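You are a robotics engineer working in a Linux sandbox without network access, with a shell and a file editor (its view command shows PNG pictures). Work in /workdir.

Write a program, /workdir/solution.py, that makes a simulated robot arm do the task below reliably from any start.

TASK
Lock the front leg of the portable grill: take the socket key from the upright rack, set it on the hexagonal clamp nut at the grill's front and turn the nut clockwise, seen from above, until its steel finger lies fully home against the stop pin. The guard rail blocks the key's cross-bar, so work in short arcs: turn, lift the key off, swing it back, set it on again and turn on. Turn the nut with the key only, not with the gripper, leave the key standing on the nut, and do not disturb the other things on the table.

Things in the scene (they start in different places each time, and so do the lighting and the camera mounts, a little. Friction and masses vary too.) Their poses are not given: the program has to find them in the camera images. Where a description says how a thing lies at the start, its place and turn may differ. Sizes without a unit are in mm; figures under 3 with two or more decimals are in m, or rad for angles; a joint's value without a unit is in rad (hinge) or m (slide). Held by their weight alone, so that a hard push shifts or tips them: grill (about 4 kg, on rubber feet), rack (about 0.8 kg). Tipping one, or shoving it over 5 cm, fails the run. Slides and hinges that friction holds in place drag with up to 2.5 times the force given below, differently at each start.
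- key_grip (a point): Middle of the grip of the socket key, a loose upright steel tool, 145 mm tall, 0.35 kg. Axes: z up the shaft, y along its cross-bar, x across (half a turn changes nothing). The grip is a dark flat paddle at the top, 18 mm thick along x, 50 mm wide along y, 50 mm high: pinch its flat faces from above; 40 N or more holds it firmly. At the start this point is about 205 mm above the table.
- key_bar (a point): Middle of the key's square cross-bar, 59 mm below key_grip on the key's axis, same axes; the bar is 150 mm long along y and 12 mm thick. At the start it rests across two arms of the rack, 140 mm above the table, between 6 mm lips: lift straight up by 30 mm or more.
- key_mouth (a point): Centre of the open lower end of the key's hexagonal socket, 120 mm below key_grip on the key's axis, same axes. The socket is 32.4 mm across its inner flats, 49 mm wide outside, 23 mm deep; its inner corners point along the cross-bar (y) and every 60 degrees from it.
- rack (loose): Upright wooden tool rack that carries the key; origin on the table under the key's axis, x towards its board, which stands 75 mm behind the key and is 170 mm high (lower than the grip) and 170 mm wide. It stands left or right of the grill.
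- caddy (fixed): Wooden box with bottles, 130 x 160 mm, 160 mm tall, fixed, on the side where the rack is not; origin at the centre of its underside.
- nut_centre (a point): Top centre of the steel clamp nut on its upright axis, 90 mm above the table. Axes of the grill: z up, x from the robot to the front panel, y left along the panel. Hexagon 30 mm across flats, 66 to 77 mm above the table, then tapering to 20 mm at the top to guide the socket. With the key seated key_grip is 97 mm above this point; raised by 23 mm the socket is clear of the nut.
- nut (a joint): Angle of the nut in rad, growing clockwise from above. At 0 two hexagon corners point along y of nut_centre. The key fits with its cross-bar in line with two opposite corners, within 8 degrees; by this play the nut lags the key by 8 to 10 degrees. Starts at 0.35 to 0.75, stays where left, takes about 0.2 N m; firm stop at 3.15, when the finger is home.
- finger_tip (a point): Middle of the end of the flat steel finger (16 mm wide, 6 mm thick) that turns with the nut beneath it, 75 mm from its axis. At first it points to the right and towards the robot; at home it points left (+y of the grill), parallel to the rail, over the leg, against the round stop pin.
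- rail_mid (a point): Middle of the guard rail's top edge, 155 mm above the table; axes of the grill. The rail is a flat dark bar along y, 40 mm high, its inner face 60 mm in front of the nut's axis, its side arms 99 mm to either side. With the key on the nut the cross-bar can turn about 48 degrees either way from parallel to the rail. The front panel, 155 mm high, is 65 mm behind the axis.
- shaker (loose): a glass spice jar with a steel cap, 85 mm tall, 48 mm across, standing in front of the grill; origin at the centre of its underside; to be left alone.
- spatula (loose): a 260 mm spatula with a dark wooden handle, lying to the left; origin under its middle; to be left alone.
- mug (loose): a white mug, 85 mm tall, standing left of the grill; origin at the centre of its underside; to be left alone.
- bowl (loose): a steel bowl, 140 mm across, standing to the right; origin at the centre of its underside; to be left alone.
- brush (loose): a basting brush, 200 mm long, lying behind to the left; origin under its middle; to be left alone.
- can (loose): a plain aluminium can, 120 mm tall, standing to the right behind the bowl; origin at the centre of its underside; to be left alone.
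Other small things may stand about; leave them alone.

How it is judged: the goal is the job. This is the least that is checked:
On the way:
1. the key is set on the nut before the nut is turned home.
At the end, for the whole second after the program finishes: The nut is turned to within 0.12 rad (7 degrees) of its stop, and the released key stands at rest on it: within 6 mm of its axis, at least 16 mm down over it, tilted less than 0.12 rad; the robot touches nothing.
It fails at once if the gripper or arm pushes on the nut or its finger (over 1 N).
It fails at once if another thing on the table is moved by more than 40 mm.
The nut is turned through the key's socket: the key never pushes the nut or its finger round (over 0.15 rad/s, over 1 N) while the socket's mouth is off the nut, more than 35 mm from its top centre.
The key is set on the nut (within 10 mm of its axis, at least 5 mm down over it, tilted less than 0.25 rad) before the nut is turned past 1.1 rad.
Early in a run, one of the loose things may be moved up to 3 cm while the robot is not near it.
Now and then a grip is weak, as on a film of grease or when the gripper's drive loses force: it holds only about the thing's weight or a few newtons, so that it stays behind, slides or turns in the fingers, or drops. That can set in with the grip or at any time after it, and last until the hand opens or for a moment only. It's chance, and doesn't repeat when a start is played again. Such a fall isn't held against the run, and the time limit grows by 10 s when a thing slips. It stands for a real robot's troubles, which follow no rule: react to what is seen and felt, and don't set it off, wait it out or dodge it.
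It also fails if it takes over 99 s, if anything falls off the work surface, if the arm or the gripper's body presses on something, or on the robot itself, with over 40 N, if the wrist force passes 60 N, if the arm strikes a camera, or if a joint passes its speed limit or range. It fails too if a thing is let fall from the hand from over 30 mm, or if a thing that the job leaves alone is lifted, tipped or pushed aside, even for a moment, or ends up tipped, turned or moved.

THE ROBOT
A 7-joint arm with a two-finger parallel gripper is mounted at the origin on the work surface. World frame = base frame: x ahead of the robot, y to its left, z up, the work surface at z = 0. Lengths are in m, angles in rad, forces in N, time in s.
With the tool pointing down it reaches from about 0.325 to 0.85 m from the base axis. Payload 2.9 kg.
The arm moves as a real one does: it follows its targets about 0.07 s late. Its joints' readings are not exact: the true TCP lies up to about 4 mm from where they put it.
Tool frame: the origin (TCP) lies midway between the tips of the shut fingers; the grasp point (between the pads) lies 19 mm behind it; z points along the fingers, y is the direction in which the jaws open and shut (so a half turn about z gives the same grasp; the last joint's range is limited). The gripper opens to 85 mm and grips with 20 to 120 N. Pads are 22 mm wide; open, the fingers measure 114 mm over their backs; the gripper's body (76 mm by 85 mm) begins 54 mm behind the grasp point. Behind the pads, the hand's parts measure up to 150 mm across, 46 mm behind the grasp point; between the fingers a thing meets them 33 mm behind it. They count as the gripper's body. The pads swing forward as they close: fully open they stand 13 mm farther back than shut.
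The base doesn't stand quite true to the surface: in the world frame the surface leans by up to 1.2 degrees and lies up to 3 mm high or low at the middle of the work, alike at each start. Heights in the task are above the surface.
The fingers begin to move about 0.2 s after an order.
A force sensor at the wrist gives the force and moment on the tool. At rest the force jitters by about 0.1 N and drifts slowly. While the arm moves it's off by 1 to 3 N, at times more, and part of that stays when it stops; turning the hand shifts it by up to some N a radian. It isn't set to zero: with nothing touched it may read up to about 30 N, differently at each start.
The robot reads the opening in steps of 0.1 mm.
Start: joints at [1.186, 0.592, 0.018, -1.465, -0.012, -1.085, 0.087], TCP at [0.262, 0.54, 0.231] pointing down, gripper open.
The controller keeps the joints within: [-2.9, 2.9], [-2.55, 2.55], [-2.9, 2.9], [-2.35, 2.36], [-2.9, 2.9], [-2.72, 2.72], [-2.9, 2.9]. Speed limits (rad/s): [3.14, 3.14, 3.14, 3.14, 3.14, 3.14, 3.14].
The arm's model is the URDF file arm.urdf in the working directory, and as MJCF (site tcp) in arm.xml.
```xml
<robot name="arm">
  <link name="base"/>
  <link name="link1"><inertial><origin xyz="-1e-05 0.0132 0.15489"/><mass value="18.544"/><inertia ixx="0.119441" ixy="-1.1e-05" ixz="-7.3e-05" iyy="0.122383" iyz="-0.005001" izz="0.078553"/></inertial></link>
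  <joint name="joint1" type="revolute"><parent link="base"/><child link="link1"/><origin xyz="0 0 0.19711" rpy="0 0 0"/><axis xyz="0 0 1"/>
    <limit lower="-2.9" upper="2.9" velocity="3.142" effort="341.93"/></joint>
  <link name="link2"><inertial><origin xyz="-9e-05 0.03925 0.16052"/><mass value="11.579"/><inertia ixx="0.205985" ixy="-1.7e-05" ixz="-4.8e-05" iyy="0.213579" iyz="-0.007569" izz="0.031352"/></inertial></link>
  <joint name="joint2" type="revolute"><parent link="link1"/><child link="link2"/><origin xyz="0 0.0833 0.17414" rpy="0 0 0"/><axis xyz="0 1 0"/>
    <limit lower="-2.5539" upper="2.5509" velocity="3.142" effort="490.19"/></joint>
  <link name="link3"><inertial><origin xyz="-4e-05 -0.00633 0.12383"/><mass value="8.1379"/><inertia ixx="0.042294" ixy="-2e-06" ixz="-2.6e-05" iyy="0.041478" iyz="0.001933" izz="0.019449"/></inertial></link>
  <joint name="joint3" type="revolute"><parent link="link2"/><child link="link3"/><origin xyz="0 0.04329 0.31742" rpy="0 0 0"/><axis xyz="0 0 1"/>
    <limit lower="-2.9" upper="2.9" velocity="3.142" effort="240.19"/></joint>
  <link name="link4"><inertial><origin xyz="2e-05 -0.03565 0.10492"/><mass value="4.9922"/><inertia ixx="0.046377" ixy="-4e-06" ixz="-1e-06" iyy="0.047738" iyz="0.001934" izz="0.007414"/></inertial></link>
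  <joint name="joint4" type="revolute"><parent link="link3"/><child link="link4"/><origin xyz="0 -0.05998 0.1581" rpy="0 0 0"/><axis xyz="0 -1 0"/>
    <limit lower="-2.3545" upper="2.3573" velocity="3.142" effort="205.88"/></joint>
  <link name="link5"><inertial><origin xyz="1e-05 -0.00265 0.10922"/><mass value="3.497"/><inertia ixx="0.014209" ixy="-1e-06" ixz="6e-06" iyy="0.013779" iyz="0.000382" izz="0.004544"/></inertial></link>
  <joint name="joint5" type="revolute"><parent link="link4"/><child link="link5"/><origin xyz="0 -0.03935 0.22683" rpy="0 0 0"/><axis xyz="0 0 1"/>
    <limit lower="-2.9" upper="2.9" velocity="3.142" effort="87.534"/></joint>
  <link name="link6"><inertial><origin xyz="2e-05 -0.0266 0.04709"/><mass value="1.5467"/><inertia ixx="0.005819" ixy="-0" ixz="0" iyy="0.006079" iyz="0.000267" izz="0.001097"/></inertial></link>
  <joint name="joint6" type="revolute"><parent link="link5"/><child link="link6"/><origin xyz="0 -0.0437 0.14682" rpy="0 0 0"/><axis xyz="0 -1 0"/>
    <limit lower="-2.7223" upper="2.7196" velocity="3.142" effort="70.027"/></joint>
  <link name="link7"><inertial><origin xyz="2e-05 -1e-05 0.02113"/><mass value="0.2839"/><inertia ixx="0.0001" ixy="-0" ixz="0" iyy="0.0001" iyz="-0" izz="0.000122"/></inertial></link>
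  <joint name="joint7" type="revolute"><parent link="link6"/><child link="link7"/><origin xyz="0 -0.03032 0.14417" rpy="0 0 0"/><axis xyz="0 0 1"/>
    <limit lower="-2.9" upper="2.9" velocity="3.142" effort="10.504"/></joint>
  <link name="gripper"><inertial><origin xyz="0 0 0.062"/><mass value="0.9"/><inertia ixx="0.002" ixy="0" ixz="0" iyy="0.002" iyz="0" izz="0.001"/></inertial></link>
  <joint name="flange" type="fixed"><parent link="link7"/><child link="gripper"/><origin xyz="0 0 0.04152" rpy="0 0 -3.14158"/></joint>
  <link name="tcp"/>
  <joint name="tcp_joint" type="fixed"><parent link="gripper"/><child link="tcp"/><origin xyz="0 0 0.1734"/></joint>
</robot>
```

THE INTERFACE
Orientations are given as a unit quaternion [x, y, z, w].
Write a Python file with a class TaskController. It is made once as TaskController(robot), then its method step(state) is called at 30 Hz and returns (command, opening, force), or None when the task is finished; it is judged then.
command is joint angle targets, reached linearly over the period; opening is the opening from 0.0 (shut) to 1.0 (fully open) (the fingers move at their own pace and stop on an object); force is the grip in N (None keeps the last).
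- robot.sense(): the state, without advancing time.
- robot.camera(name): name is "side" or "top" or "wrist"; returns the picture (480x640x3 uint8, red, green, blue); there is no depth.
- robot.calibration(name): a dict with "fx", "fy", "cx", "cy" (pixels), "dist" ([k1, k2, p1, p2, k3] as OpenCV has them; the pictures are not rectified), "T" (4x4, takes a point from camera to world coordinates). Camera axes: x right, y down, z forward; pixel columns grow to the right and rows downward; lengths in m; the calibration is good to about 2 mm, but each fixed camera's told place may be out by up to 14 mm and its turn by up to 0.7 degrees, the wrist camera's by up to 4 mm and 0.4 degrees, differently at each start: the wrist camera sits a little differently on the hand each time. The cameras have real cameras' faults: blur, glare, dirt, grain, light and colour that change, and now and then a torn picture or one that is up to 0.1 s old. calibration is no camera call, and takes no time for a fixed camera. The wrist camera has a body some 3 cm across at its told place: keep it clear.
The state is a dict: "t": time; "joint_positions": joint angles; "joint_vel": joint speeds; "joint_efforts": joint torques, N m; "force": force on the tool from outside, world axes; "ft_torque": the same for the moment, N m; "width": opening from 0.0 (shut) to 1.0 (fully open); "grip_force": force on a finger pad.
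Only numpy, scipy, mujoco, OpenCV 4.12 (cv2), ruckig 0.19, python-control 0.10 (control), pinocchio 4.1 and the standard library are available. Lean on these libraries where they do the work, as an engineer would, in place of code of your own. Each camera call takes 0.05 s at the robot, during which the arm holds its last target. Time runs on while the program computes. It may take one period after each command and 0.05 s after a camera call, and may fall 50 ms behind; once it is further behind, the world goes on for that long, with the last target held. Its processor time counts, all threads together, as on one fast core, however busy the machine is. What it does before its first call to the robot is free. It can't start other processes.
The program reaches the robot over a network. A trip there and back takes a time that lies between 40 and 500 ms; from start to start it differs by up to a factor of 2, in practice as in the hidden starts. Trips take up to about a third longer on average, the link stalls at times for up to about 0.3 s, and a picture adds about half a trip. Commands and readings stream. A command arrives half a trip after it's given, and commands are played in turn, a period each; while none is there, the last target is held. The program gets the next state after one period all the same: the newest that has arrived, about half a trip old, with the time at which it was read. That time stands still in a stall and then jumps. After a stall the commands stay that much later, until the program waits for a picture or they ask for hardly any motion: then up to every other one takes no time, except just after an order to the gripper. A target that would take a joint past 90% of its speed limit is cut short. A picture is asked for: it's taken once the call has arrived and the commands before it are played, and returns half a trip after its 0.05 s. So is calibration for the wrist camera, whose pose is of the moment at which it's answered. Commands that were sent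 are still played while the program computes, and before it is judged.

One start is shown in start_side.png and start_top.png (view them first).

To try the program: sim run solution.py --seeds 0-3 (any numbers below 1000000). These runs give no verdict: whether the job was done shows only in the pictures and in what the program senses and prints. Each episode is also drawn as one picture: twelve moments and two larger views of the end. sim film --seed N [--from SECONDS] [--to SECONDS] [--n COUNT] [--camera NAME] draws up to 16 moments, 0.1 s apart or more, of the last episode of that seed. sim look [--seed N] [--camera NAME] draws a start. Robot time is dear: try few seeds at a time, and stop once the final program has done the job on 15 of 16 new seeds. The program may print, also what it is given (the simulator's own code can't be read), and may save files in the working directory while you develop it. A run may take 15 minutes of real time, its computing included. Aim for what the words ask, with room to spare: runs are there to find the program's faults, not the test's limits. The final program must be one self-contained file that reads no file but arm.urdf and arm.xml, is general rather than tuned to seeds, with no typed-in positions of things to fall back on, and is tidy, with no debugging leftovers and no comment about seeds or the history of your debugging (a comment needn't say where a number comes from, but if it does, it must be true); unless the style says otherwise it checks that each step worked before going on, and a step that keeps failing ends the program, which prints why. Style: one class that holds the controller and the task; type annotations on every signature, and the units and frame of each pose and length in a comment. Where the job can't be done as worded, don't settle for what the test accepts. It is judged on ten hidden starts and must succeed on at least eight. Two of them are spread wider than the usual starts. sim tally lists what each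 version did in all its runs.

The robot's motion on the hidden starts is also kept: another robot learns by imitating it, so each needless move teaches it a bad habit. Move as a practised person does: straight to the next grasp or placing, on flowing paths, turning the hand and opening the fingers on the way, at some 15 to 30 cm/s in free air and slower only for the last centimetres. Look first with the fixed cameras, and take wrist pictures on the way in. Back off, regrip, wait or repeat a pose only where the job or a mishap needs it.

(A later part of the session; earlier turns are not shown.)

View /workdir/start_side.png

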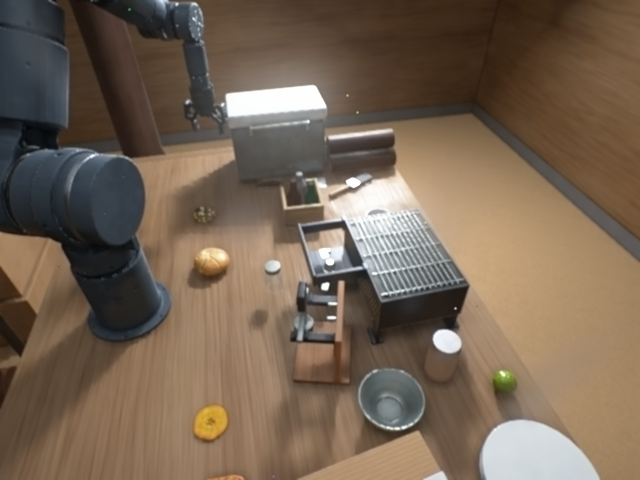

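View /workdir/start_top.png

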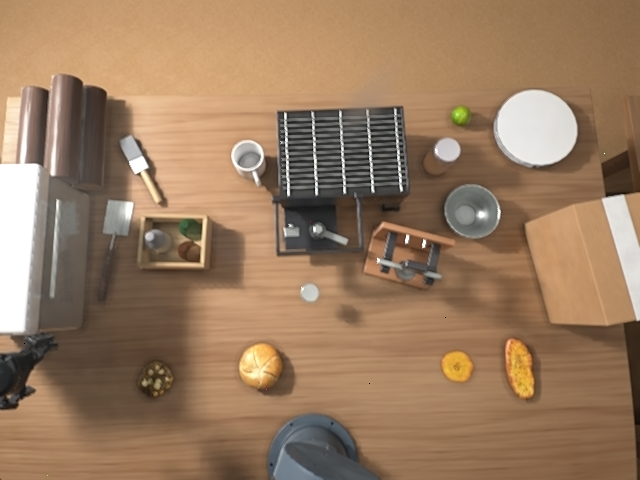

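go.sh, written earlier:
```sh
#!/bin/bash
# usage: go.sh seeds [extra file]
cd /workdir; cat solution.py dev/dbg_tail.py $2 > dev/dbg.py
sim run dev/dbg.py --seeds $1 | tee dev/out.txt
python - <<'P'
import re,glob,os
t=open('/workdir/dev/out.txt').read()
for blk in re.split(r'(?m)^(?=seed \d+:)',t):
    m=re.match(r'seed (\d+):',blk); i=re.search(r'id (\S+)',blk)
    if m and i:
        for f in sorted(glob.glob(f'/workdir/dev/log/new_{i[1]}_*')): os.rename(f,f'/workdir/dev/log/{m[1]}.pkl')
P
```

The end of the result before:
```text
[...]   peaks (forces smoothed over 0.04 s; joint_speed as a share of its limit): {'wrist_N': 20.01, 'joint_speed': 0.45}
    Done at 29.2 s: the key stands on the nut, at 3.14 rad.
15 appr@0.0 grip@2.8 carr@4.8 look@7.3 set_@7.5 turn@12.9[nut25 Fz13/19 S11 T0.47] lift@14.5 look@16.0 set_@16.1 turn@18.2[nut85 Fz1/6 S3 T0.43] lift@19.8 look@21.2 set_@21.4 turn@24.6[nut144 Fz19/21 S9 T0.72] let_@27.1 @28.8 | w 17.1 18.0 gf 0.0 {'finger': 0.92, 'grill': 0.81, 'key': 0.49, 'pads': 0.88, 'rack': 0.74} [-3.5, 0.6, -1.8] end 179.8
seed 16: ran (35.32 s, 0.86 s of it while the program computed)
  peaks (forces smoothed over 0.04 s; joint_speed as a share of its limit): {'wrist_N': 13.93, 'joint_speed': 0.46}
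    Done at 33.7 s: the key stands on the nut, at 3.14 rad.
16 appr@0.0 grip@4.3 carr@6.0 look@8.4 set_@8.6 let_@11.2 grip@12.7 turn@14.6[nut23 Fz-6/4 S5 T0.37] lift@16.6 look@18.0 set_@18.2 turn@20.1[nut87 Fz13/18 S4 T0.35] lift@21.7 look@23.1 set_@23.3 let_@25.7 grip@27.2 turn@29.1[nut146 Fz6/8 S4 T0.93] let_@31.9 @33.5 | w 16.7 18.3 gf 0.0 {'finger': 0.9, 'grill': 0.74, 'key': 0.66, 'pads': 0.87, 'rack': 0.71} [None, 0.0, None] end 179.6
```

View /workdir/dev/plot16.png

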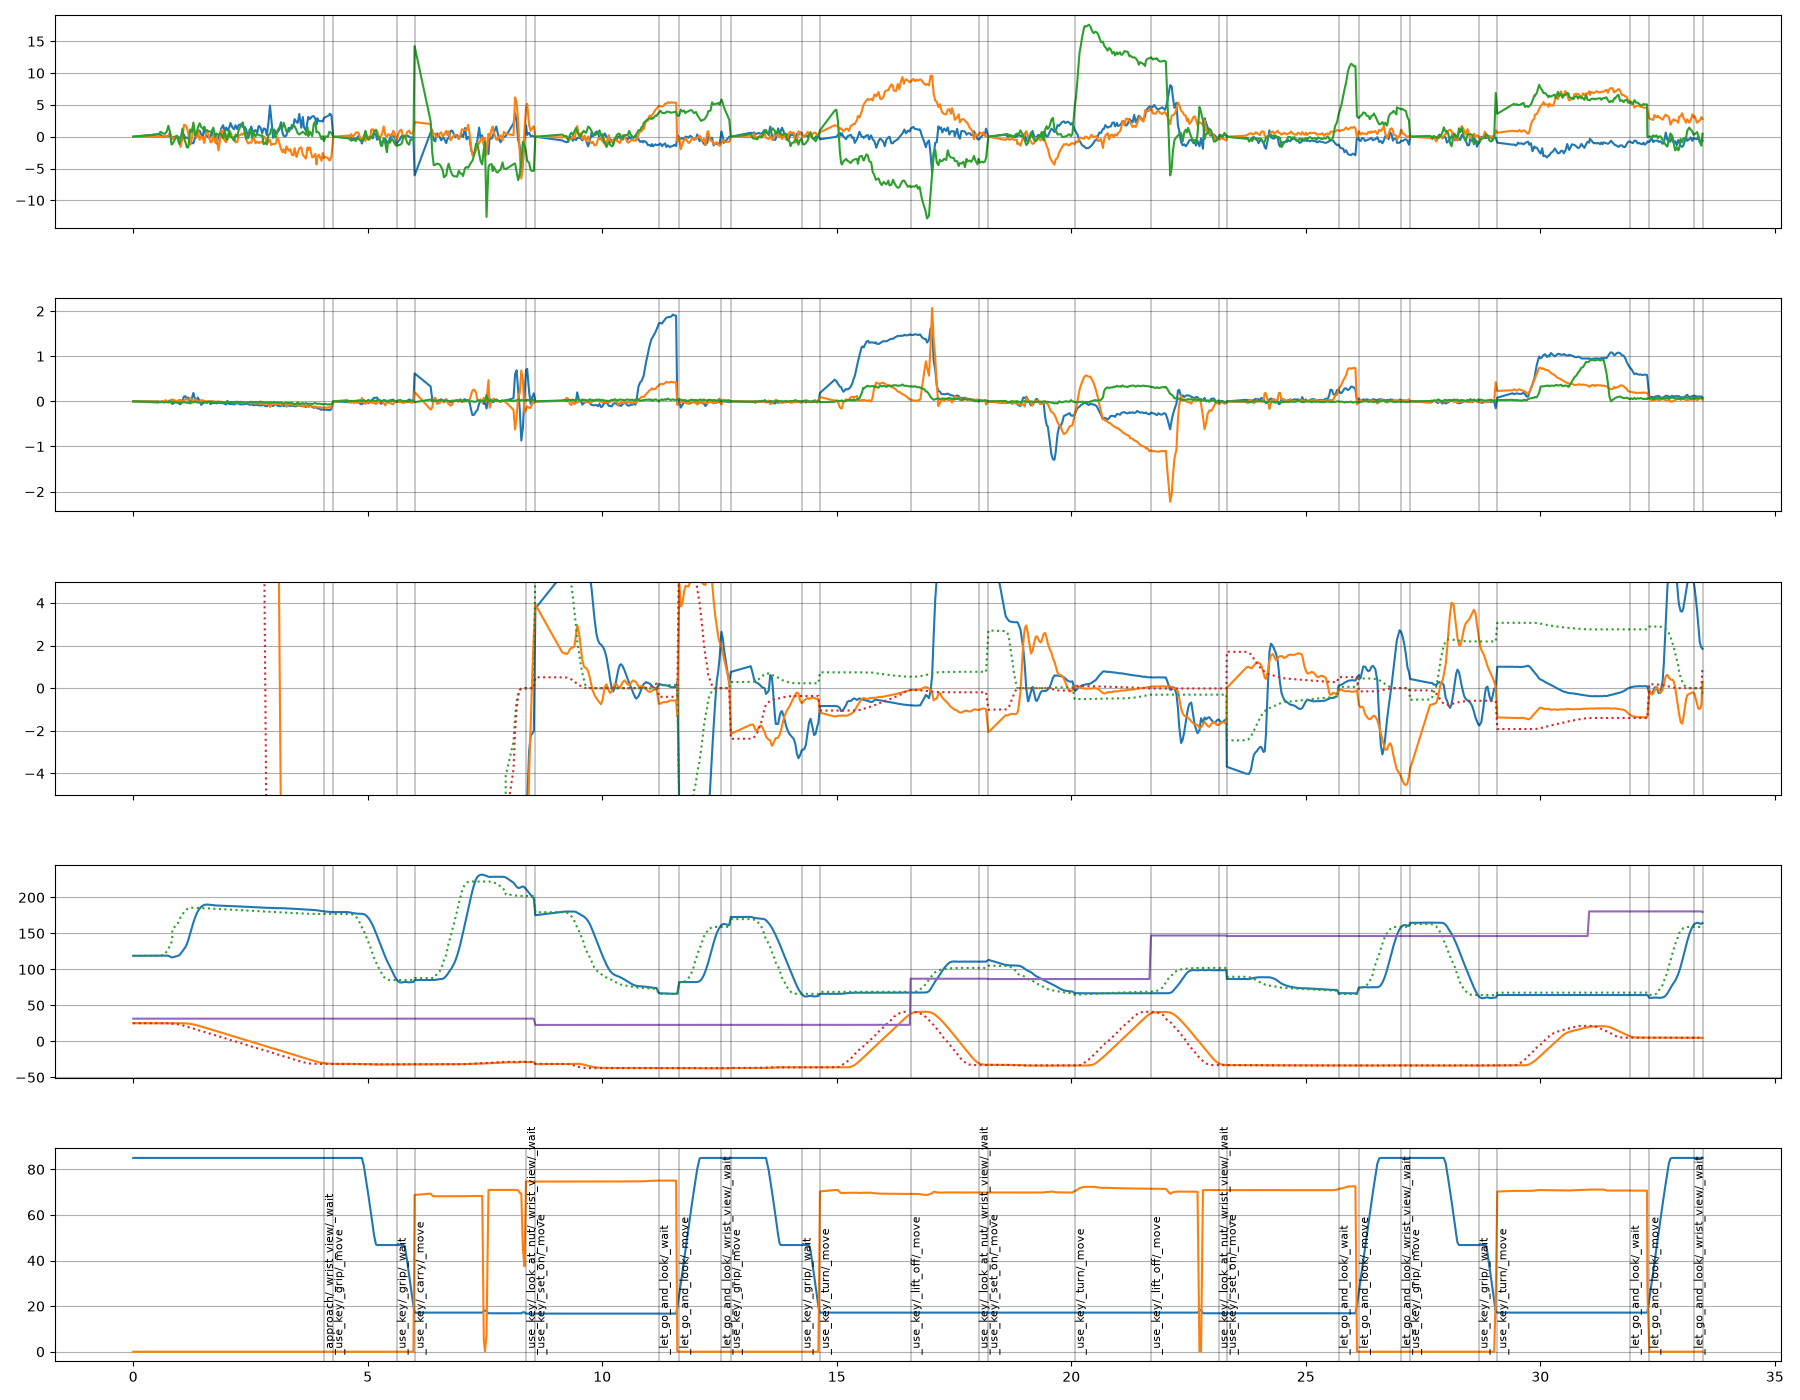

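```bash
cd /workdir; sed -i 's/reach = 0.012 if self.seat_felt else 0.052/reach = 0.012 if self.seat_felt else 0.06/' solution.py; . dev/t.sh; t 17 "[('_lift_off',1,22,8,.24)]"; t 18 "[('_set_on',1,8,8,.24)]"
cat > dev/f2.py <<'E'

_B3=TaskController
class TaskController(_B3):
    def _reachable(s,key): return key if key[1,1]<0 else key@s._shift(yaw=np.pi)
E
dev/go.sh 31 dev/f2.py | grep -v "drawn\| id\|printed\|1 run"; python dev/sum.py 31; python dev/an.py 17 18 31 > dev/an.txt
```

View /workdir/dev/m.png

```text
seed 17: ran (29.34 s, 0.54 s of it while the program computed)
  peaks (forces smoothed over 0.04 s; joint_speed as a share of its limit): {'wrist_N': 23.88, 'joint_speed': 0.47}
    Done at 27.8 s: the key stands on the nut, at 3.13 rad.
17 appr@0.0 grip@2.3 carr@4.2 look@7.3 set_@7.5 turn@11.4[nut34 Fz16/24 S11 T0.59] lift@12.9 let_@14.2 grip@15.6 turn@17.6[nut88 Fz-5/2 S9 T0.57] lift@19.6 look@21.1 set_@21.3 turn@23.2[nut145 Fz1/22 S7 T1.17] let_@25.7 @27.4 | w 17.1 19.3 gf 0.0 {'finger': 0.8, 'grill': 0.79, 'key': 0.65, 'pads': 0.82, 'rack': 0.79} [-0.6, 0.0] end 179.5
seed 18: stopped at 9.11 s: the force at the wrist passed 60 N (9.11 s, 0.23 s of it while the program computed)
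  peaks (forces smoothed over 0.04 s; joint_speed as a share of its limit): {'wrist_N': 65.31, 'joint_speed': 0.32}
18 appr@0.0 grip@2.9 carr@4.9 | w 17.1 17.1 gf 70.0 {'key': 0.65, 'pads': 0.74, 'rack': 0.66} None end 31.5
seed 31: stopped at 6.86 s: the force at the wrist passed 60 N (6.86 s, 0.18 s of it while the program computed)
  peaks (forces smoothed over 0.04 s; joint_speed as a share of its limit): {'wrist_N': 62.49, 'joint_speed': 0.51}
31 appr@0.0 | w   gf  {} None end 31.5
```

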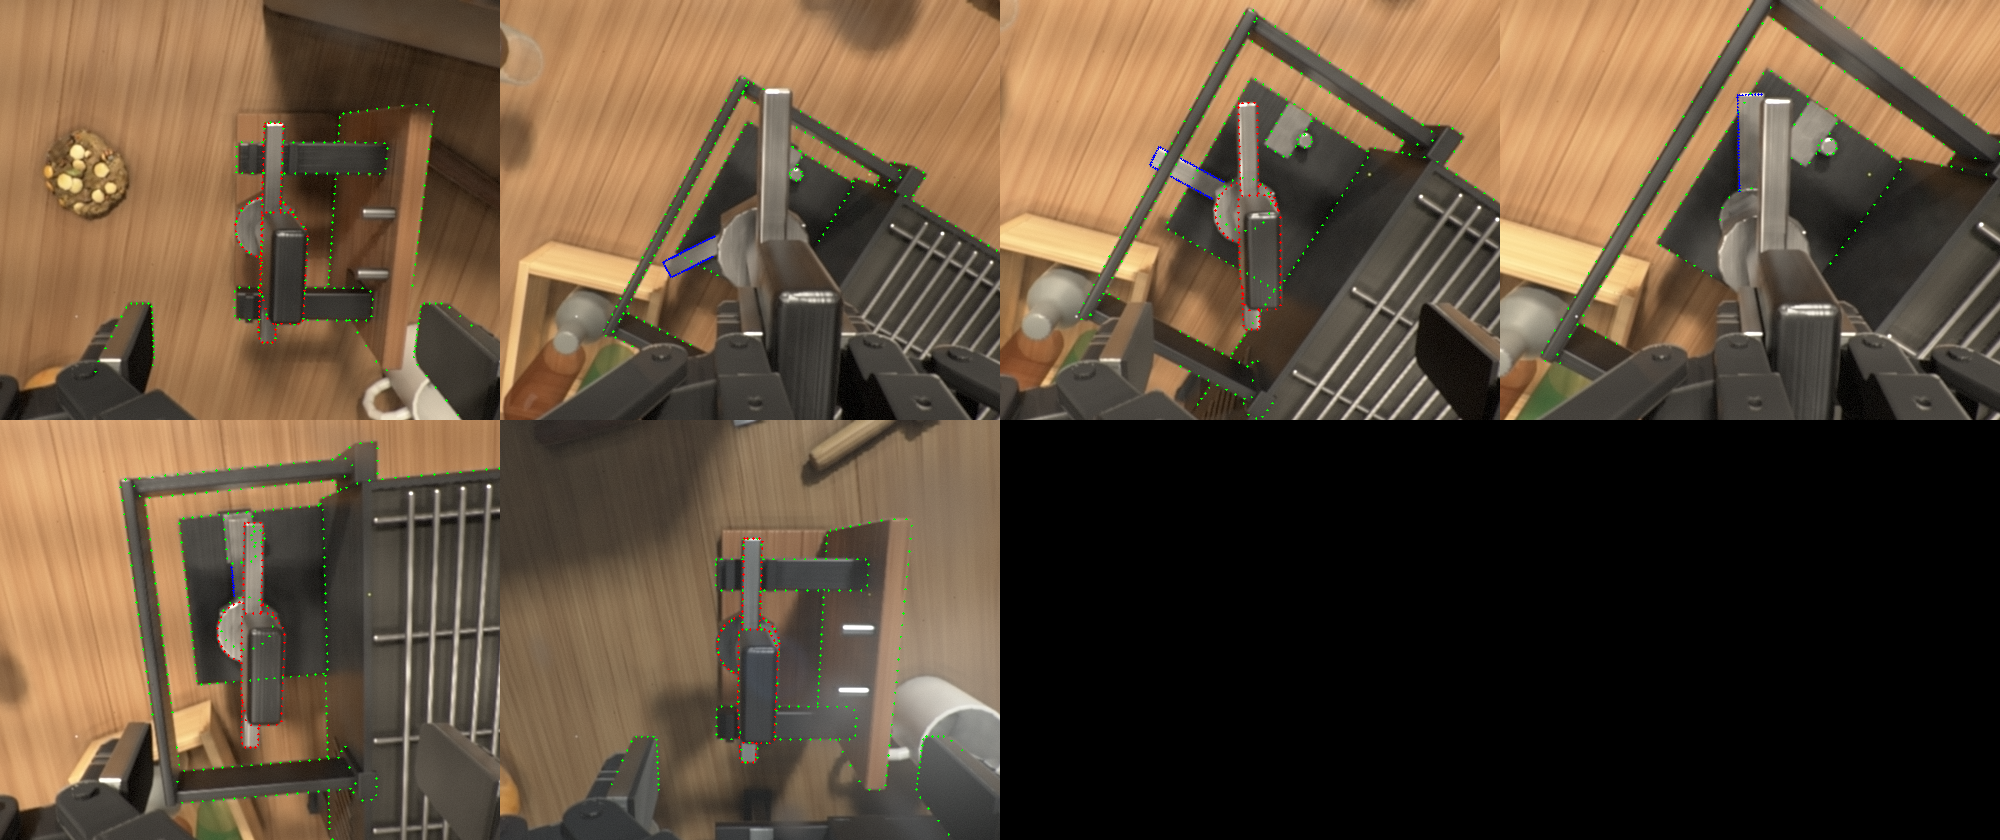

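```bash
cd /workdir; a=$(sim film --seed 18 --from 8.0 --to 9.1 --n 8 --camera wrist | awk '{print $2}'); b=$(sim film --seed 31 --from 4.5 --to 6.86 --n 8 --camera wrist| awk '{print $2}'); c=$(sim film --seed 31 --from 4.5 --to 6.86 --n 8 | awk '{print $2}'); python -c "
import cv2,numpy as np
cv2.imwrite('dev/m.png',cv2.resize(np.vstack([cv2.imread(f) for f in '$a $b $c'.split()]),None,fx=1.4,fy=1.4))"; cd dev; python -c "
from common import *
L=pickle.load(open('log/31.pkl','rb'))
for e in L['log'][::10]: print(round(e['st']['t'],1),e['q'].round(2),fk(e['q'])[:3,3])"
```

View /workdir/dev/m.png

```text
0.0 [ 1.19  0.6   0.02 -1.47 -0.01 -1.08  0.09] [0.259  0.5358 0.2228]
1.0 [ 1.18  0.57  0.02 -1.46 -0.01 -1.13  0.06] [0.2591 0.5306 0.2471]
1.3 [ 1.13  0.42  0.02 -1.59 -0.01 -1.15 -0.23] [0.2605 0.4638 0.2875]
1.7 [ 1.05  0.29  0.02 -1.78 -0.01 -1.09 -0.62] [0.2654 0.3789 0.2891]
2.0 [ 0.91  0.19  0.02 -1.92 -0.01 -1.05 -1.09] [0.2864 0.297  0.2881]
2.3 [ 0.71  0.15  0.02 -1.97 -0.02 -1.03 -1.61] [0.3246 0.2214 0.2871]
2.7 [ 0.49  0.13  0.02 -2.   -0.02 -1.01 -2.13] [0.3558 0.1416 0.2861]
3.0 [ 0.27  0.11  0.02 -2.03 -0.01 -1.   -2.63] [0.3694 0.0551 0.2853]
3.3 [ 0.03  0.1   0.02 -2.04 -0.01 -1.   -3.12] [ 0.3699 -0.0335  0.2845]
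3.7 [-0.21  0.11  0.02 -2.03 -0.01 -1.   -3.63] [ 0.3569 -0.1201  0.2836]
4.0 [-0.44  0.14  0.02 -1.99 -0.   -1.   -4.16] [ 0.3329 -0.2028  0.2826]
4.3 [-0.66  0.19  0.02 -1.94 -0.   -1.01 -4.7 ] [ 0.3008 -0.2815  0.2816]
```

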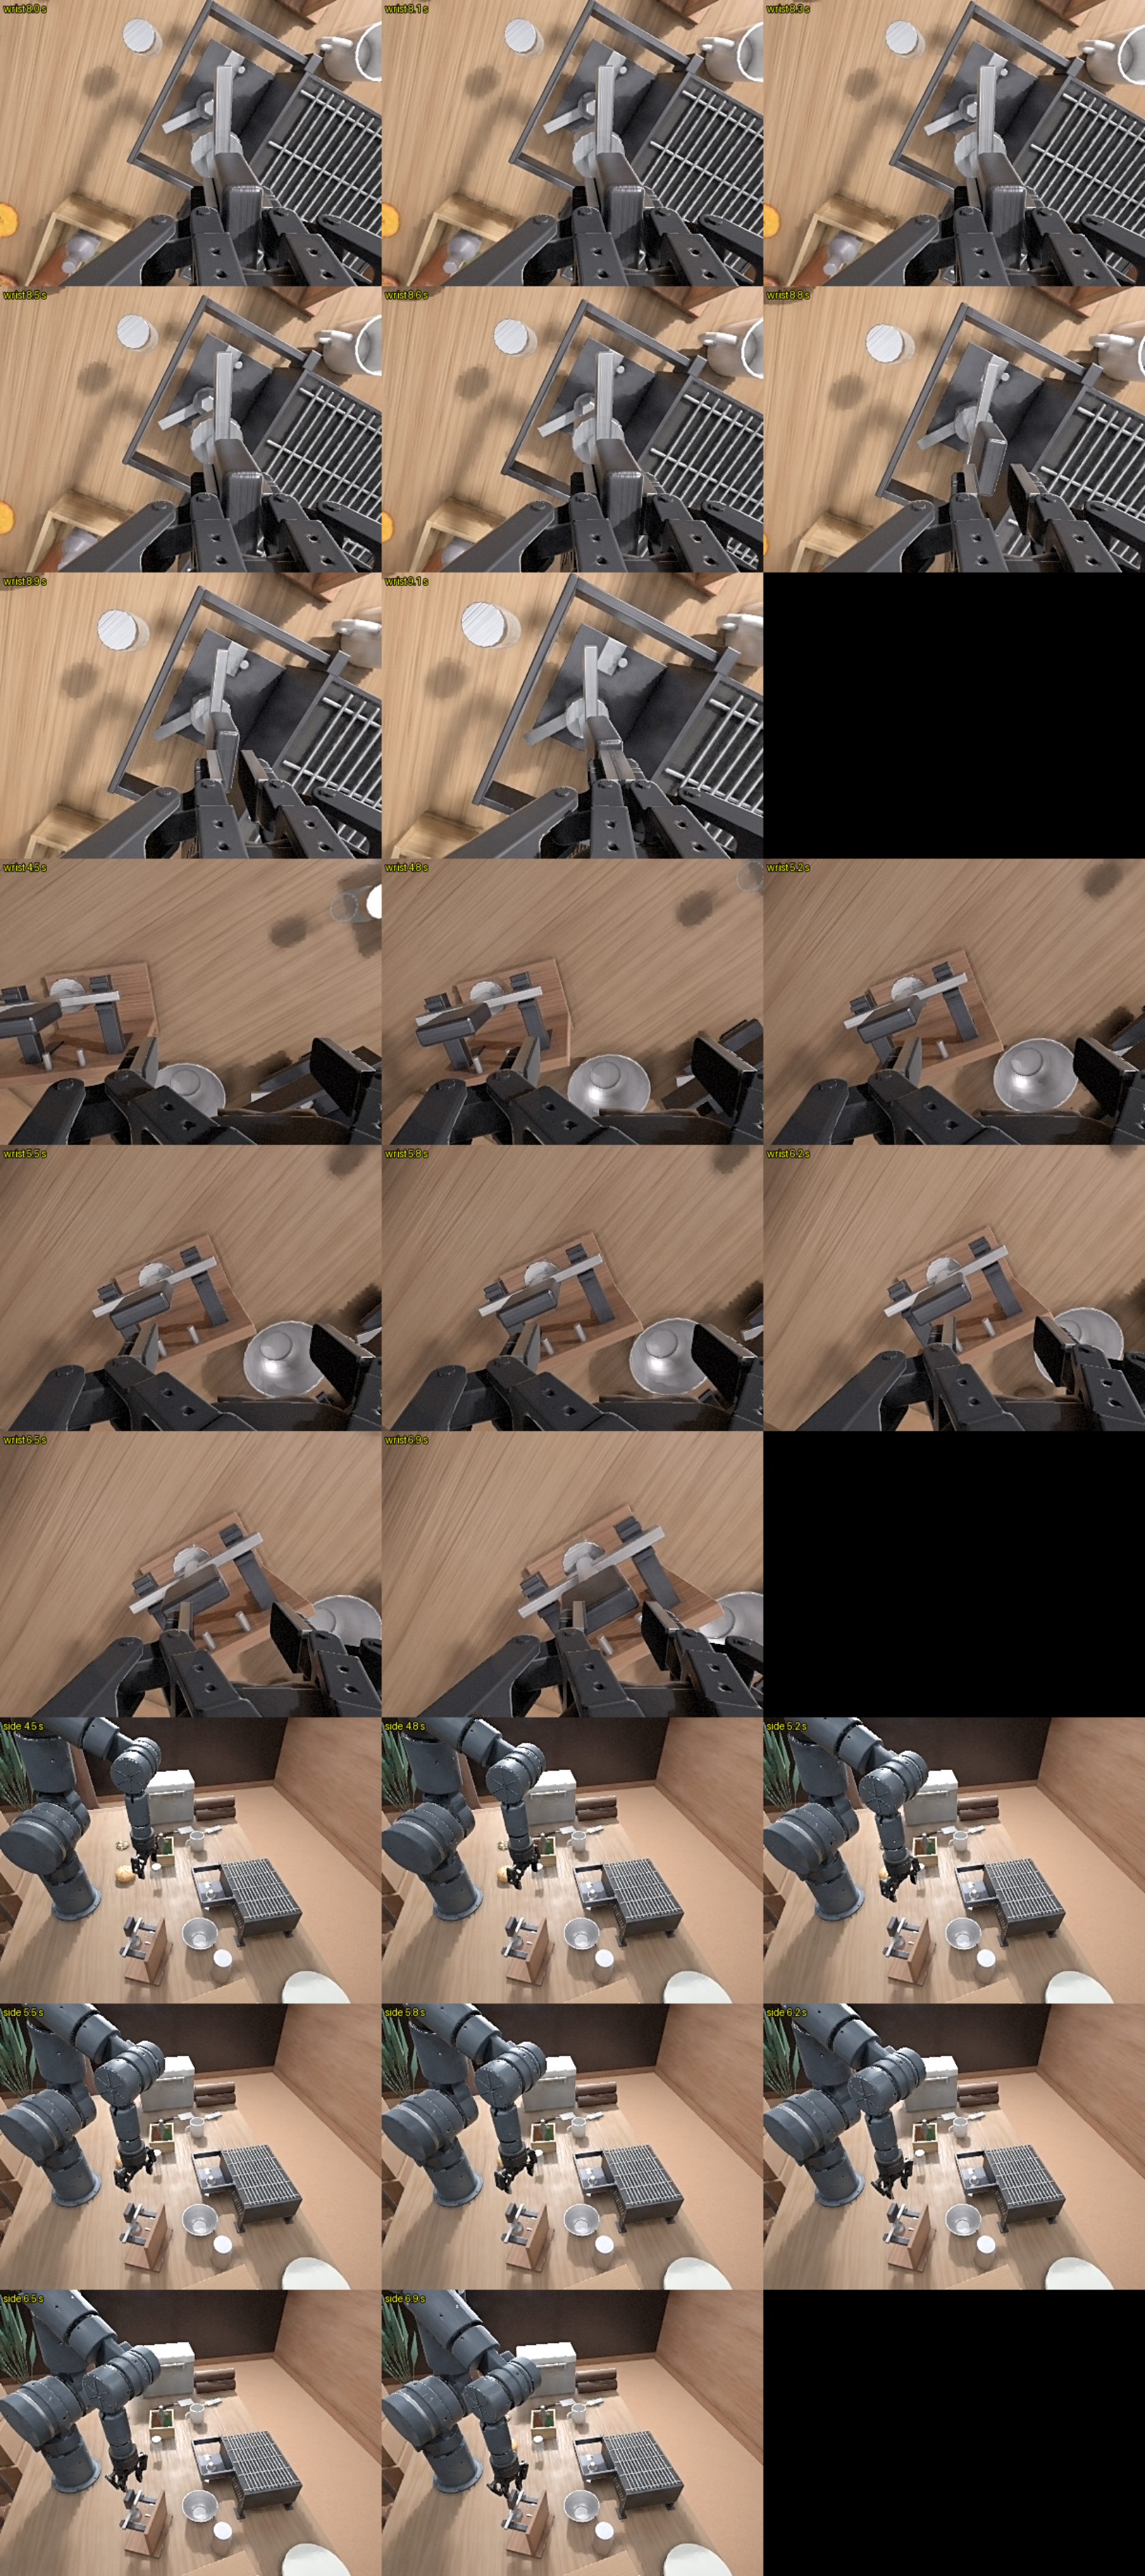

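```bash
cd /workdir; cat > dev/thr.py <<'E'
import sys,os,time; os.chdir('/workdir'); sys.path[:0]=['/workdir','/workdir/dev']
from common import *
from solution import *
np.set_printoptions(precision=2)
c=TaskController(None); R={}
def sc(v,sh,p,cov=()):
    o=c._visible(v,sh,p,cov); return c._edge_scores(v,o,p[None]).mean() if len(o['points'])>9 else 0
for s in range(19):
    L=pickle.load(open(f'dev/log/{s}.pkl','rb')); seen=set()
    for i,n,p,mt,px,st,T in L['fits']:
        ph_open=L['pics'][i][2]['width']>.9
        if n not in('rack','grill','key') or (n=='key' and not ph_open) or (n,ph_open,i>4) in seen: continue
        seen.add((n,ph_open,i>4))
        v=c._view(L['pics'][i][1],{**L['cal']['wrist'],'T':T},1.8,OPEN_HAND if ph_open else SHUT_HAND); sh=c.shapes[n]
        cov=[] if ph_open else [(c.shapes['key_blur'],fk(L['pics'][i][2]['joint_positions'])@c.grasp)]
        R.setdefault((n,'true'),[]).append((mt,sc(v,sh,p,cov)))
        for w in (c._shift(yaw=1.2),c._shift(yaw=np.pi/2),c._shift(x=-.11),c._shift(y=.1),c._shift(yaw=np.pi,x=.03 if n!='key' else .07)):
            r=.06 if n!='key' else .012
            q=c._search(v,sh,p@w,c._grid(x=(r,.004),y=(r,.004)),cov)[1]; q,m_=c._fit(v,sh,q,(.006,.03),(8,5,3) if n=='rack' else (8,5,3,2),cov)
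            if np.linalg.norm(c._vector(p,q)[:3])>.01 or np.linalg.norm(c._vector(p,q)[3:])>.3: R.setdefault((n,'false'),[]).append((m_,sc(v,sh,q,cov)))
for k,v in sorted(R.items()):
    v=np.array(v); print(k,len(v),'match',np.percentile(v[:,0],[0,10,50,90,100]),'score',np.percentile(v[:,1],[0,10,50,90,100]))
E
python dev/thr.py
```

```text
('grill', 'false') 210 match [0.16 0.26 0.41 0.51 0.61] score [0.03 0.07 0.23 0.39 0.46]
('grill', 'true') 42 match [0.74 0.79 0.87 0.91 0.93] score [0.57 0.63 0.71 0.79 0.81]
('key', 'false') 175 match [0.12 0.2  0.29 0.5  0.77] score [-0.09 -0.02  0.11  0.3   0.46]
('key', 'true') 35 match [0.6  0.66 0.77 0.89 0.94] score [0.56 0.6  0.67 0.71 0.72]
('rack', 'false') 95 match [0.14 0.22 0.33 0.52 0.65] score [-0.02  0.04  0.15  0.35  0.41]
('rack', 'true') 19 match [0.66 0.67 0.74 0.85 0.91] score [0.53 0.58 0.65 0.67 0.68]
```

```bash
cd /workdir && wc solution.py && cat -n solution.py | sed -n 1,420p
```

```bash
cd /workdir && cat -n solution.py | sed -n '421,$p'
```

```bash
cd /workdir && cat dev/go.sh dev/t.sh dev/f2.py dev/ed.py dev/sum.py; ls dev; sim tally
```

```text
  915  6306 51291 solution.py
     1	"""Lock the grill's front leg: fetch the socket key and turn the clamp nut home in short arcs.
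     2	
     3	Things are found by fitting the outlines of simple solid models to the pictures: roughly in the
     4	fixed cameras, then exactly in the wrist camera, which sees the held key and the grill together.
     5	
     6	Units are m, rad, N and s unless a comment says otherwise. A pose is a 4x4 matrix that takes points
     7	from a thing's own frame to the world frame (the robot's base), unless a comment names another.
     8	  grill frame: on the table under the nut's axis; x to the front panel, y left, z up.
     9	  rack frame:  on the table under the key's axis; x to the board, z up.
    10	  key frame:   at the socket's mouth; z up the shaft, y along the cross-bar.
    11	  tool frame:  at the TCP; z along the fingers, y across the jaws, x towards the wrist camera.
    12	The angles of nut and cross-bar grow clockwise seen from above; the bar's is 0 parallel to the rail.
    13	"""
    14	from __future__ import annotations
    15	
    16	from typing import Any, Callable, Generator, Optional, Sequence
    17	
    18	import cv2
    19	import mujoco
    20	import numpy as np
    21	import ruckig
    22	from scipy.interpolate import BSpline
    23	from scipy.ndimage import gaussian_filter1d
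    24	from scipy.spatial.transform import Rotation
    25	
    26	Array = np.ndarray
    27	Prism = tuple[Array, float, float]  # anticlockwise outline in xy, lower z, upper z (m, own frame)
    28	Shape = dict[str, Any]              # points on a model's edges, with its solids (see _shape)
    29	View = dict[str, Any]               # a prepared picture with its calibration (see _view)
    30	Steps = Generator[None, None, Any]  # part of the job; yields once per control period
    31	
    32	PERIOD = 1 / 30                     # s
    33	
    34	# Heights of the socket's mouth above the table (m).
    35	SEATED = 0.067                      # standing on the nut
    36	ENTERING = 0.094                    # just over the nut's top
    37	CLEAR = 0.102                       # while the key swings back
    38	IN_RACK = 0.085
    39	CARRY = 0.222                       # clears the rack even if the key slides down in the fingers
    40	PINCH = 0.123                       # the pads' middle above the mouth: leaves room under the palm (m)
    41	LOOK_RISE = 0.092                   # the open hand looks at the key from this far above its grasp (m)
    42	
    43	# Angles of the nut and the cross-bar (rad).
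    44	HOME = 3.15
    45	FLAT = np.pi / 3                    # the socket fits once in this angle
    46	PLAY = np.radians(9)                # free turn of the socket either way
    47	LAG = np.radians(14)                # the nut trails the key by the play and some give
    48	HOME_LAG = np.radians(21)           # presses the finger home; the socket rides over at about 25 degrees
    49	ARC = np.radians(41)                # the bar stays within this; it would meet the rail at 48 degrees
    50	
    51	# Speeds (m/s); a turn counts as a path of LEVER m per rad.
    52	FAST, NEAR, SLOW, CREEP, FEEL, TURN = 0.28, 0.16, 0.035, 0.011, 0.0035, 0.13
    53	LEVER = 0.12
    54	
    55	# The servos, as identified from logged runs: friction holds each joint back by FRICTION_LAG (rad)
    56	# until an integrator has taken the friction up. That works only while all joints are slow.
    57	FRICTION_LAG = np.array([4.0, 5.0, 0.0, 5.5, 4.2, 7.0, 0.0]) / 1000
    58	INTEGRATOR_TIME = 0.27              # s
    59	INTEGRATOR_SPEED = 0.3              # rad/s
    60	INTEGRATOR_LOAD = 5.0               # N on the tool, above which it rests too
    61	
    62	GRIP_FORCE = 70.0                   # N
    63	GRIP_WIDTH = 0.205                  # the opening with the paddle between the pads
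    64	SEAT_FORCE = 3.5                    # N up the key that count as contact
    65	JAM_FORCE = 14.0                    # N up the key that count as an obstacle
    66	PRESS_LIMIT = 38.0                  # N up the key at which a stroke is broken off
    67	STOP_TORQUE = 0.15                  # N m above the nut's drag that count as its stop
    68	SENSOR_TO_MOUTH = 0.29              # m
    69	SIDE_STIFFNESS = 8000.0             # N/m, of the held key's mouth against the joints' readings
    70	AXIAL_STIFFNESS = 40000.0           # N/m, likewise
    71	
    72	# Parts of the wrist picture (pixels) that the hand covers, and where its pads show.
    73	OPEN_HAND = [(0, 480), (25, 435), (75, 372), (150, 372), (195, 315), (222, 295), (275, 295),
    74	             (275, 395), (330, 425), (495, 425), (495, 295), (565, 295), (640, 350), (640, 480)]
    75	SHUT_HAND = [(70, 480), (180, 350), (295, 345), (305, 285), (465, 285), (505, 330), (640, 350),
    76	             (640, 480)]
    77	BESIDE_PADS = [(0, 372), (300, 372), (300, 420), (565, 420), (565, 335), (640, 335), (640, 480),
    78	               (0, 480)]
    79	
    80	
    81	class TaskController:
    82	    """Finds key and grill, carries the key to the nut and ratchets the nut home."""
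    83	
    84	    def __init__(self, robot: Any) -> None:
    85	        self.robot = robot
    86	        self.model = mujoco.MjModel.from_xml_path("arm.xml")
    87	        self.data = mujoco.MjData(self.model)
    88	        self._build_shapes()
    89	        self.state: dict[str, Any] = {}
    90	        self.joints = np.zeros(7)            # commanded joint angles (rad)
    91	        self.lead = np.zeros(7)              # added to them against friction (rad)
    92	        self.taken_up = np.zeros(7)          # the integrators' share of FRICTION_LAG (rad)
    93	        self.opening = 1.0
    94	        self.lens: dict[str, Any] = {}       # the wrist camera's calibration
    95	        self.mount = np.eye(4)               # pose of the wrist camera in the tool frame
    96	        self.mount_checked = False
    97	        self.rack = np.eye(4)
    98	        self.grill = np.eye(4)
    99	        self.seat_felt = False               # whether self.grill has been corrected by touch
   100	        self.nut = 0.55                      # rad; until it is seen, the middle of its starting range
   101	        # Pose of the key in the tool frame: as intended (the grasp point, which is 0.019 m behind
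   102	        # the TCP, at PINCH), and as it is. Moves steer the latter.
   103	        self.grasp = np.array([[0, 1, 0, 0], [1, 0, 0, 0], [0, 0, -1, PINCH - 0.019], [0, 0, 0, 1.0]])
   104	        self.held = self.grasp.copy()
   105	        self.paddle = np.zeros((0, 0, 3))    # wrist picture of the key at self.held
   106	        self.doubt = 0.0                     # how much higher than reckoned the seat may be met (m)
   107	        self.bar_offset = 0.0                # rad: pi if the key's y axis points right, else 0
   108	        self.bias: Optional[Array] = None    # wrist sensor with nothing touched (N, N m; tool frame)
   109	        self.job = self._run()
   110	
   111	    def step(self, state: dict[str, Any]) -> Optional[tuple[Array, float, float]]:
   112	        """Advance the job by one period."""
   113	        self.state = state
   114	        if self.bias is None:
   115	            self.joints = np.array(state["joint_positions"])
   116	            self._tare()
   117	        before = self.joints
   118	        try:
   119	            next(self.job)
   120	        except StopIteration:
   121	            return None
   122	        except RuntimeError as reason:
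   123	            print(f"Giving up at {state['t']:.1f} s: {reason}")
   124	            return None
   125	        self._lead_friction((self.joints - before) / PERIOD)
   126	        return self.joints + self.lead, self.opening, GRIP_FORCE
   127	
   128	    # ------------------------------------------------------------------ the job
   129	
   130	    def _run(self) -> Steps:
   131	        """The whole task. Whenever the hand has let go, a look decides what is left to do."""
   132	        key = yield from self._approach(self._survey())
   133	        for _ in range(5):
   134	            yield from self._use_key(key)
   135	            key = yield from self._let_go_and_look()
   136	            if self._stands_on_nut(key) and self.nut > HOME - 0.075:
   137	                print(f"Done at {self.state['t']:.1f} s: the key stands on the nut, at {self.nut:.2f} rad.")
   138	                return
   139	        raise RuntimeError("the nut is not home after five grips of the key")
   140	
   141	    def _survey(self) -> list[Array]:
   142	        """Find the grill in the fixed cameras; returns where the rack may stand, likeliest first."""
   143	        grills, racks = [], []
   144	        for name in ("top", "side", "top"):
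   145	            view = self._view(self.robot.camera(name), self.robot.calibration(name))
   146	            grills += self._scan(view, self.shapes["grill"], 0.45)
   147	            racks += self._scan(view, self.shapes["rack"], 1.1)
   148	            grills.sort(key=lambda found: -found[0])
   149	            racks.sort(key=lambda found: -found[0])
   150	            if grills[0][0] > 0.45 and racks[0][0] > 0.35:
   151	                break
   152	        if grills[0][0] < 0.3:
   153	            raise RuntimeError("the fixed cameras do not show the grill")
   154	        self.grill = grills[0][1]
   155	        self.lens = self.robot.calibration("wrist")
   156	        self.mount = np.linalg.inv(self._tcp(self.robot.sense()["joint_positions"])) @ self.lens["T"]
   157	        places: list[Array] = []
   158	        for _, rack in racks:
   159	            if all(np.linalg.norm(rack[:2, 3] - other[:2, 3]) > 0.05 for other in places + [self.grill]):
   160	                places.append(rack)
   161	        return places[:4]
   162	
   163	    def _approach(self, racks: Sequence[Array]) -> Steps:
   164	        """Bring the open hand over the rack; returns the key's pose as the wrist camera sees it."""
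   165	        for rack in racks:
   166	            hover = self._reachable(rack @ self._shift(z=IN_RACK + LOOK_RISE))
   167	            rise = self._pose()
   168	            rise[2, 3] = hover[2, 3] + 0.01
   169	            yield from self._move([rise, *self._around_base(rise, hover), hover])
   170	            for _ in range(2):
   171	                view = yield from self._wrist_view(OPEN_HAND)
   172	                self._check_mount(view)
   173	                key = self._find_racked_key(view, rack)
   174	                if key is not None:
   175	                    return key
   176	        raise RuntimeError("the wrist camera finds no rack with a key")
   177	
   178	    def _use_key(self, key: Array) -> Steps:
   179	        """Grip the key and ratchet the nut, until it is home or the key needs a fresh grip."""
   180	        if not (yield from self._grip(key)):
   181	            return
   182	        seated = self._stands_on_nut(key)
   183	        if not seated and not (yield from self._carry()):
   184	            return
   185	        for _ in range(7):
   186	            if not seated:
   187	                if not (yield from self._look_at_nut()) or self._stands_on_nut(self._pose()):
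   188	                    return
   189	                seated = yield from self._set_on()
   190	            if not self._firm() or (seated and self._askew()):
   191	                return
   192	            if seated and (yield from self._turn()):
   193	                return
   194	            if not (yield from self._lift_off()):
   195	                return
   196	            seated = False
   197	        yield from self._set_on()
   198	
   199	    def _grip(self, key: Array) -> Steps:
   200	        """Come down over the paddle and pinch it; returns whether it is held."""
   201	        self.opening = 0.55
   202	        key = self._like_hand(key) if self._stands_on_nut(key) else self._reachable(key)
   203	        self.bar_offset = 0.0 if key[:3, 1] @ self.grill[:3, 1] > 0 else np.pi
   204	        self._tare()
   205	
   206	        def blocked() -> bool:
   207	            """Order the fingers shut on arrival, as they start late; whether the hand has met something."""
   208	            if self._vector(key, self._pose())[2] < 0.004:
   209	                self.opening = 0.0
   210	            return self._load()[2] > JAM_FORCE
   211	
   212	        if not (yield from self._move([key @ self._shift(z=0.085), key @ self._shift(z=0.05), key], NEAR,
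   213	                                      guard=blocked)):
   214	            return False
   215	        yield from self._wait(45, self._firm)
   216	        self.paddle = self.robot.camera("wrist")
   217	        # The pads centre and square the key; only its place between them remains as it was seen.
   218	        offset = self._vector(self._tcp(self.state["joint_positions"]) @ self.grasp, key)
   219	        self.held = self.grasp @ self._shift(y=offset[1], z=offset[2])
   220	        self.seat_felt, self.doubt = False, 0.0
   221	        return self._firm()
   222	
   223	    def _carry(self) -> Steps:
   224	        """Lift the key out and carry it to above the nut; returns whether it is still in the hand."""
   225	        lift = CARRY - self._pose()[2, 3]
   226	        top = self._turned(0.0, lift)
   227	        over = self._on_nut(self._entry_angle(), CARRY)
   228	        return (yield from self._move(
   229	            [self._turned(0.0, lift * 0.55), top, *self._around_base(top, over),
   230	             self._on_nut(self._entry_angle(), CARRY - 0.02)], guard=self._empty))
   231	
   232	    def _look_at_nut(self) -> Steps:
   233	        """Measure grill, nut and the key's place in the hand; returns whether it is still there."""
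   234	        expected, first = self.nut, self._height() > ENTERING + 0.05
   235	        for _ in range(3):
   236	            view = yield from self._wrist_view(SHUT_HAND)
   237	            if self._empty():
   238	                return False
   239	            self._tare()
   240	            cover = [(self.shapes["key_blur"], self._find_held_key(view))]
   241	            grill = self._find_grill(view, cover)
   242	            if grill is not None and (self._find_finger(view, grill, cover) or not first):
   243	                if self.seat_felt and self.nut < expected - 0.12:  # the socket rode over the nut
   244	                    self.grill, self.seat_felt = grill, False
   245	                return True
   246	            if grill is not None:            # the key hides the finger: look from beside the axis
   247	                yield from self._move([self._on_nut(self._bar_angle(), self._height()) @ self._shift(x=0.01, y=-0.01)])
   248	        raise RuntimeError("the wrist camera does not show the nut and its finger")
   249	
   250	    def _set_on(self) -> Steps:
   251	        """Lower the socket over the nut; returns whether it got down.
   252	
   253	        It only drives the nut well when right down, so the seat is felt for unless it is known.
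   254	        """
   255	        entry, height = self._entry_angle(), self._height()
   256	        near = SEATED + 0.0002 + self.doubt
   257	        levels = [level for level in (0.7 * height + 0.3 * ENTERING, ENTERING) if level < height]
   258	        levels.append(min(near, height))
   259	        stages = [(ENTERING - near - 0.004, SLOW), (0.004, CREEP)]
   260	        if not self.seat_felt:
   261	            levels.append(SEATED - 0.011)
   262	            stages.append((near - levels[-1], FEEL))
   263	
   264	        def blocked() -> bool:
   265	            """Whether the socket has met its seat or an obstacle."""
   266	            low = self._height(measured=True) < near + 0.002
   267	            return self._load()[2] > (SEAT_FORCE if low else JAM_FORCE) or self._empty()
   268	
   269	        if (yield from self._move([self._on_nut(entry, level) for level in levels], NEAR, stages,
   270	                                  blocked, comply=True)):
   271	            return True
   272	        met = self._height(measured=True)
   273	        if self._empty() or met > near + 0.003:  # the next try feels its way from above this height
   274	            self.seat_felt, self.doubt = False, min(met + 0.002 - SEATED, 0.02)
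   275	            return False
   276	        if not self.seat_felt or self._load()[2] > JAM_FORCE:
   277	            self._note_seat()
   278	        return self._height() > SEATED - 0.003   # deeper, it would press too hard to be turned
   279	
   280	    def _note_seat(self) -> None:
   281	        """Correct the grill's place by where the key, pressing on the nut, was last read to be."""
   282	        mouth = self._pose(measured=True)[:3, 3]
   283	        mouth += np.r_[self._side_force() / SIDE_STIFFNESS, self._load()[2] / AXIAL_STIFFNESS]
   284	        self.grill[:3, 3] = mouth - SEATED * self.grill[:3, 2]
   285	        self.seat_felt, self.doubt = True, 0.0
   286	
   287	    def _turn(self) -> Steps:
   288	        """Make one stroke; returns True if the key is to be let go: at the stop, or on a weak grip."""
   289	        bar = self._bar_angle()
   290	        aligned = bar + (self.nut - bar + FLAT / 2) % FLAT - FLAT / 2
   291	        at_home = aligned + HOME - self.nut
   292	        last = at_home + HOME_LAG < ARC + 0.02
   293	        end = at_home + HOME_LAG if last else ARC
   294	        torques: list[tuple[float, float]] = []  # the bar's angle (rad) and the torque there (N m)
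   295	
   296	        def trouble() -> bool:
   297	            """Note the torque; whether the grip is weak or the key presses too hard."""
   298	            torques.append((self._bar_angle(measured=True), self._load()[5]))
   299	            return not self._firm() or self._load()[2] > PRESS_LIMIT
   300	
   301	        if end > bar:
   302	            stages = [(0.14 * LEVER, SLOW)] if last else []
   303	            whole = yield from self._move([self._turned(end - bar)], TURN, stages, trouble, comply=True)
   304	            self.nut = min(HOME, self.nut + max(0.0, self._bar_angle() - aligned - LAG))
   305	            if not whole:
   306	                if self._firm():
   307	                    self._note_seat()
   308	                return not self._firm()
   309	        if not last:
   310	            return False
   311	        yield from self._move([self._turned(PLAY / 2 - HOME_LAG)], TURN / 2, guard=trouble)
   312	        yield from self._wait(15, lambda: trouble() or torques[-1][0] < max(torques)[0] - 0.03)
   313	        drag = max([torque for angle, torque in torques if angle < at_home + PLAY], default=0.0)
   314	        return max(torque for _, torque in torques) > drag + STOP_TORQUE or not self._firm()
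   315	
   316	    def _lift_off(self) -> Steps:
   317	        """Lift the socket off the nut and swing it back; returns whether the grip has held."""
   318	        back, lift = self._entry_angle() - self._bar_angle(), max(CLEAR - self._height(), 0.015)
   319	        ease = max(back, -LAG)
   320	        return (yield from self._move(
   321	            [self._turned(ease, lift * 0.65), self._turned(ease + 0.2 * (back - ease), lift),
   322	             self._turned(back, lift)], TURN * 1.3, guard=lambda: not self._pinching()))
   323	
   324	    def _let_go_and_look(self) -> Steps:
   325	        """Open the hand, raise it and return the key's pose; on the nut, the finger is seen too."""
   326	        self.opening = 1.0
   327	        if not self._empty():
   328	            yield from self._wait(40, lambda: self.state["width"] > GRIP_WIDTH + 0.05)
   329	        self.held, self.seat_felt = self.grasp.copy(), False
   330	        here = self._pose()
   331	        at_rack = (np.linalg.norm(here[:2, 3] - self.rack[:2, 3])
   332	                   < np.linalg.norm(here[:2, 3] - self.grill[:2, 3]))
   333	        if at_rack:
   334	            hover = self._like_hand(self.rack @ self._shift(z=IN_RACK + LOOK_RISE))
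   335	        else:
   336	            hover = self._on_nut(self._bar_angle(), SEATED + LOOK_RISE)
   337	        yield from self._move([here @ self._shift(z=0.7 * max(hover[2, 3] - here[2, 3], 0.0)), hover])
   338	        for _ in range(2):
   339	            view = yield from self._wrist_view(OPEN_HAND)
   340	            key = self._find_racked_key(view, self.rack) if at_rack else self._find_key_on_nut(view)
   341	            if key is not None:
   342	                return key
   343	        raise RuntimeError("the key has left the hand and is neither in the rack nor on the nut")
   344	
   345	    def _entry_angle(self) -> float:
   346	        """The bar's angle (rad) at which the socket fits the nut and leaves the longest stroke."""
   347	        reach = ARC + PLAY / 2
   348	        return max((self.nut + reach) % FLAT - reach, -ARC)
   349	
   350	    def _stands_on_nut(self, key: Array) -> bool:
   351	        """Whether a key at this pose is right down over the nut."""
   352	        offset = self._vector(self.grill, key)
   353	        return bool(np.hypot(*offset[:2]) < 0.008 and offset[2] < SEATED + 0.007
   354	                    and key[:3, 2] @ self.grill[:3, 2] > np.cos(0.12))
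   355	
   356	    def _empty(self) -> bool:
   357	        """Whether the fingers have closed on nothing."""
   358	        return self.state["width"] < GRIP_WIDTH / 2
   359	
   360	    def _pinching(self) -> bool:
   361	        """Whether the pads lie flat on the paddle."""
   362	        return abs(self.state["width"] - GRIP_WIDTH) < 0.025
   363	
   364	    def _firm(self) -> bool:
   365	        """Whether they also press on it as they should."""
   366	        return self._pinching() and self.state["grip_force"] > 0.5 * GRIP_FORCE
   367	
   368	    def _askew(self) -> bool:
   369	        """Whether the key has slid or tipped in the fingers."""
   370	        offset = self._vector(self.grasp, self.held)
   371	        return bool(np.linalg.norm(offset[:3]) > 0.007 or np.linalg.norm(offset[3:]) > 0.04)
   372	
   373	    # ------------------------------------------------------------------ finding things
   374	
   375	    def _check_mount(self, view: View) -> None:
   376	        """Correct the wrist camera's place on the hand, once, by where the open pads appear."""
   377	        if self.mount_checked:
   378	            return
   379	        pads = {**view, "mask": self._mask(BESIDE_PADS)}
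   380	        grid = self._grid(x=(0.006, 0.001), y=(0.006, 0.001), z=(0.003, 0.003))
   381	        pose = self._search(pads, self.shapes["pads"], view["tcp"], grid)[1]
   382	        pose, match = self._fit(pads, self.shapes["pads"], pose, (0.002, 0.002), (5, 3, 2, 2))
   383	        if match > 0.5:
   384	            self.mount, self.mount_checked = np.linalg.inv(pose) @ view["T"], True
   385	            view["T"] = view["tcp"] @ self.mount
   386	
   387	    def _find_racked_key(self, view: View, rack: Array) -> Optional[Array]:
   388	        """The pose of the key in a rack that stands within 6 cm of the given pose, if there is one."""
   389	        shape = self.shapes["rack"]
   390	        rack = self._search(view, shape, rack, self._grid(x=(0.06, 0.004), y=(0.06, 0.004)))[1]
   391	        grid = self._grid(x=(0.004, 0.002), y=(0.004, 0.002), rz=(0.12, 0.03))
   392	        rack, rack_match = self._fit(view, shape, self._search(view, shape, rack, grid)[1],
   393	                                     (0.006, 0.03), (8, 5, 3))
   394	        key, match = self._fit(view, self.shapes["key"], rack @ self._shift(z=IN_RACK), (0.003, 0.01), (4, 2, 2))
   395	        if min(match, rack_match) < 0.45:
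   396	            return None
   397	        self.rack = rack
   398	        return key
   399	
   400	    def _find_held_key(self, view: View) -> Array:
   401	        """The held key's pose; self.held is measured anew if the key has moved in the fingers."""
   402	        shape, pose = self.shapes["key"], view["tcp"] @ self.held
   403	        slide = self._slide(view)
   404	        if slide is not None and abs(slide) < 0.0015:
   405	            return pose
   406	        match = 0.0
   407	        if slide is not None:
   408	            pose, match = self._fit(view, shape, pose @ self._shift(z=slide),
   409	                                    ((0.001, 0.002, 0.0003), (0.01, 0.002, 0.004)), (6, 4, 2))
   410	        grid = self._grid(y=(0.009, 0.0015), z=(0.027, 0.003), rx=(0.21, 0.03))
   411	        grid = self._shift(z=PINCH) @ grid @ self._shift(z=-PINCH - 0.021)
   412	        far, far_match = self._fit(view, shape, self._search(view, shape, view["tcp"] @ self.grasp, grid)[1],
   413	                                   ((0.001, 0.002, 0.005), (0.01, 0.002, 0.004)), (6, 4, 2))
   414	        self.doubt = 0.003
   415	        if far_match > match + 0.15:
   416	            pose, self.doubt = far, 0.007
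   417	        self.held, self.paddle, self.seat_felt = np.linalg.inv(view["tcp"]) @ pose, view["picture"], False
   418	        return pose
   419	
   420	    def _slide(self, view: View) -> Optional[float]:
```

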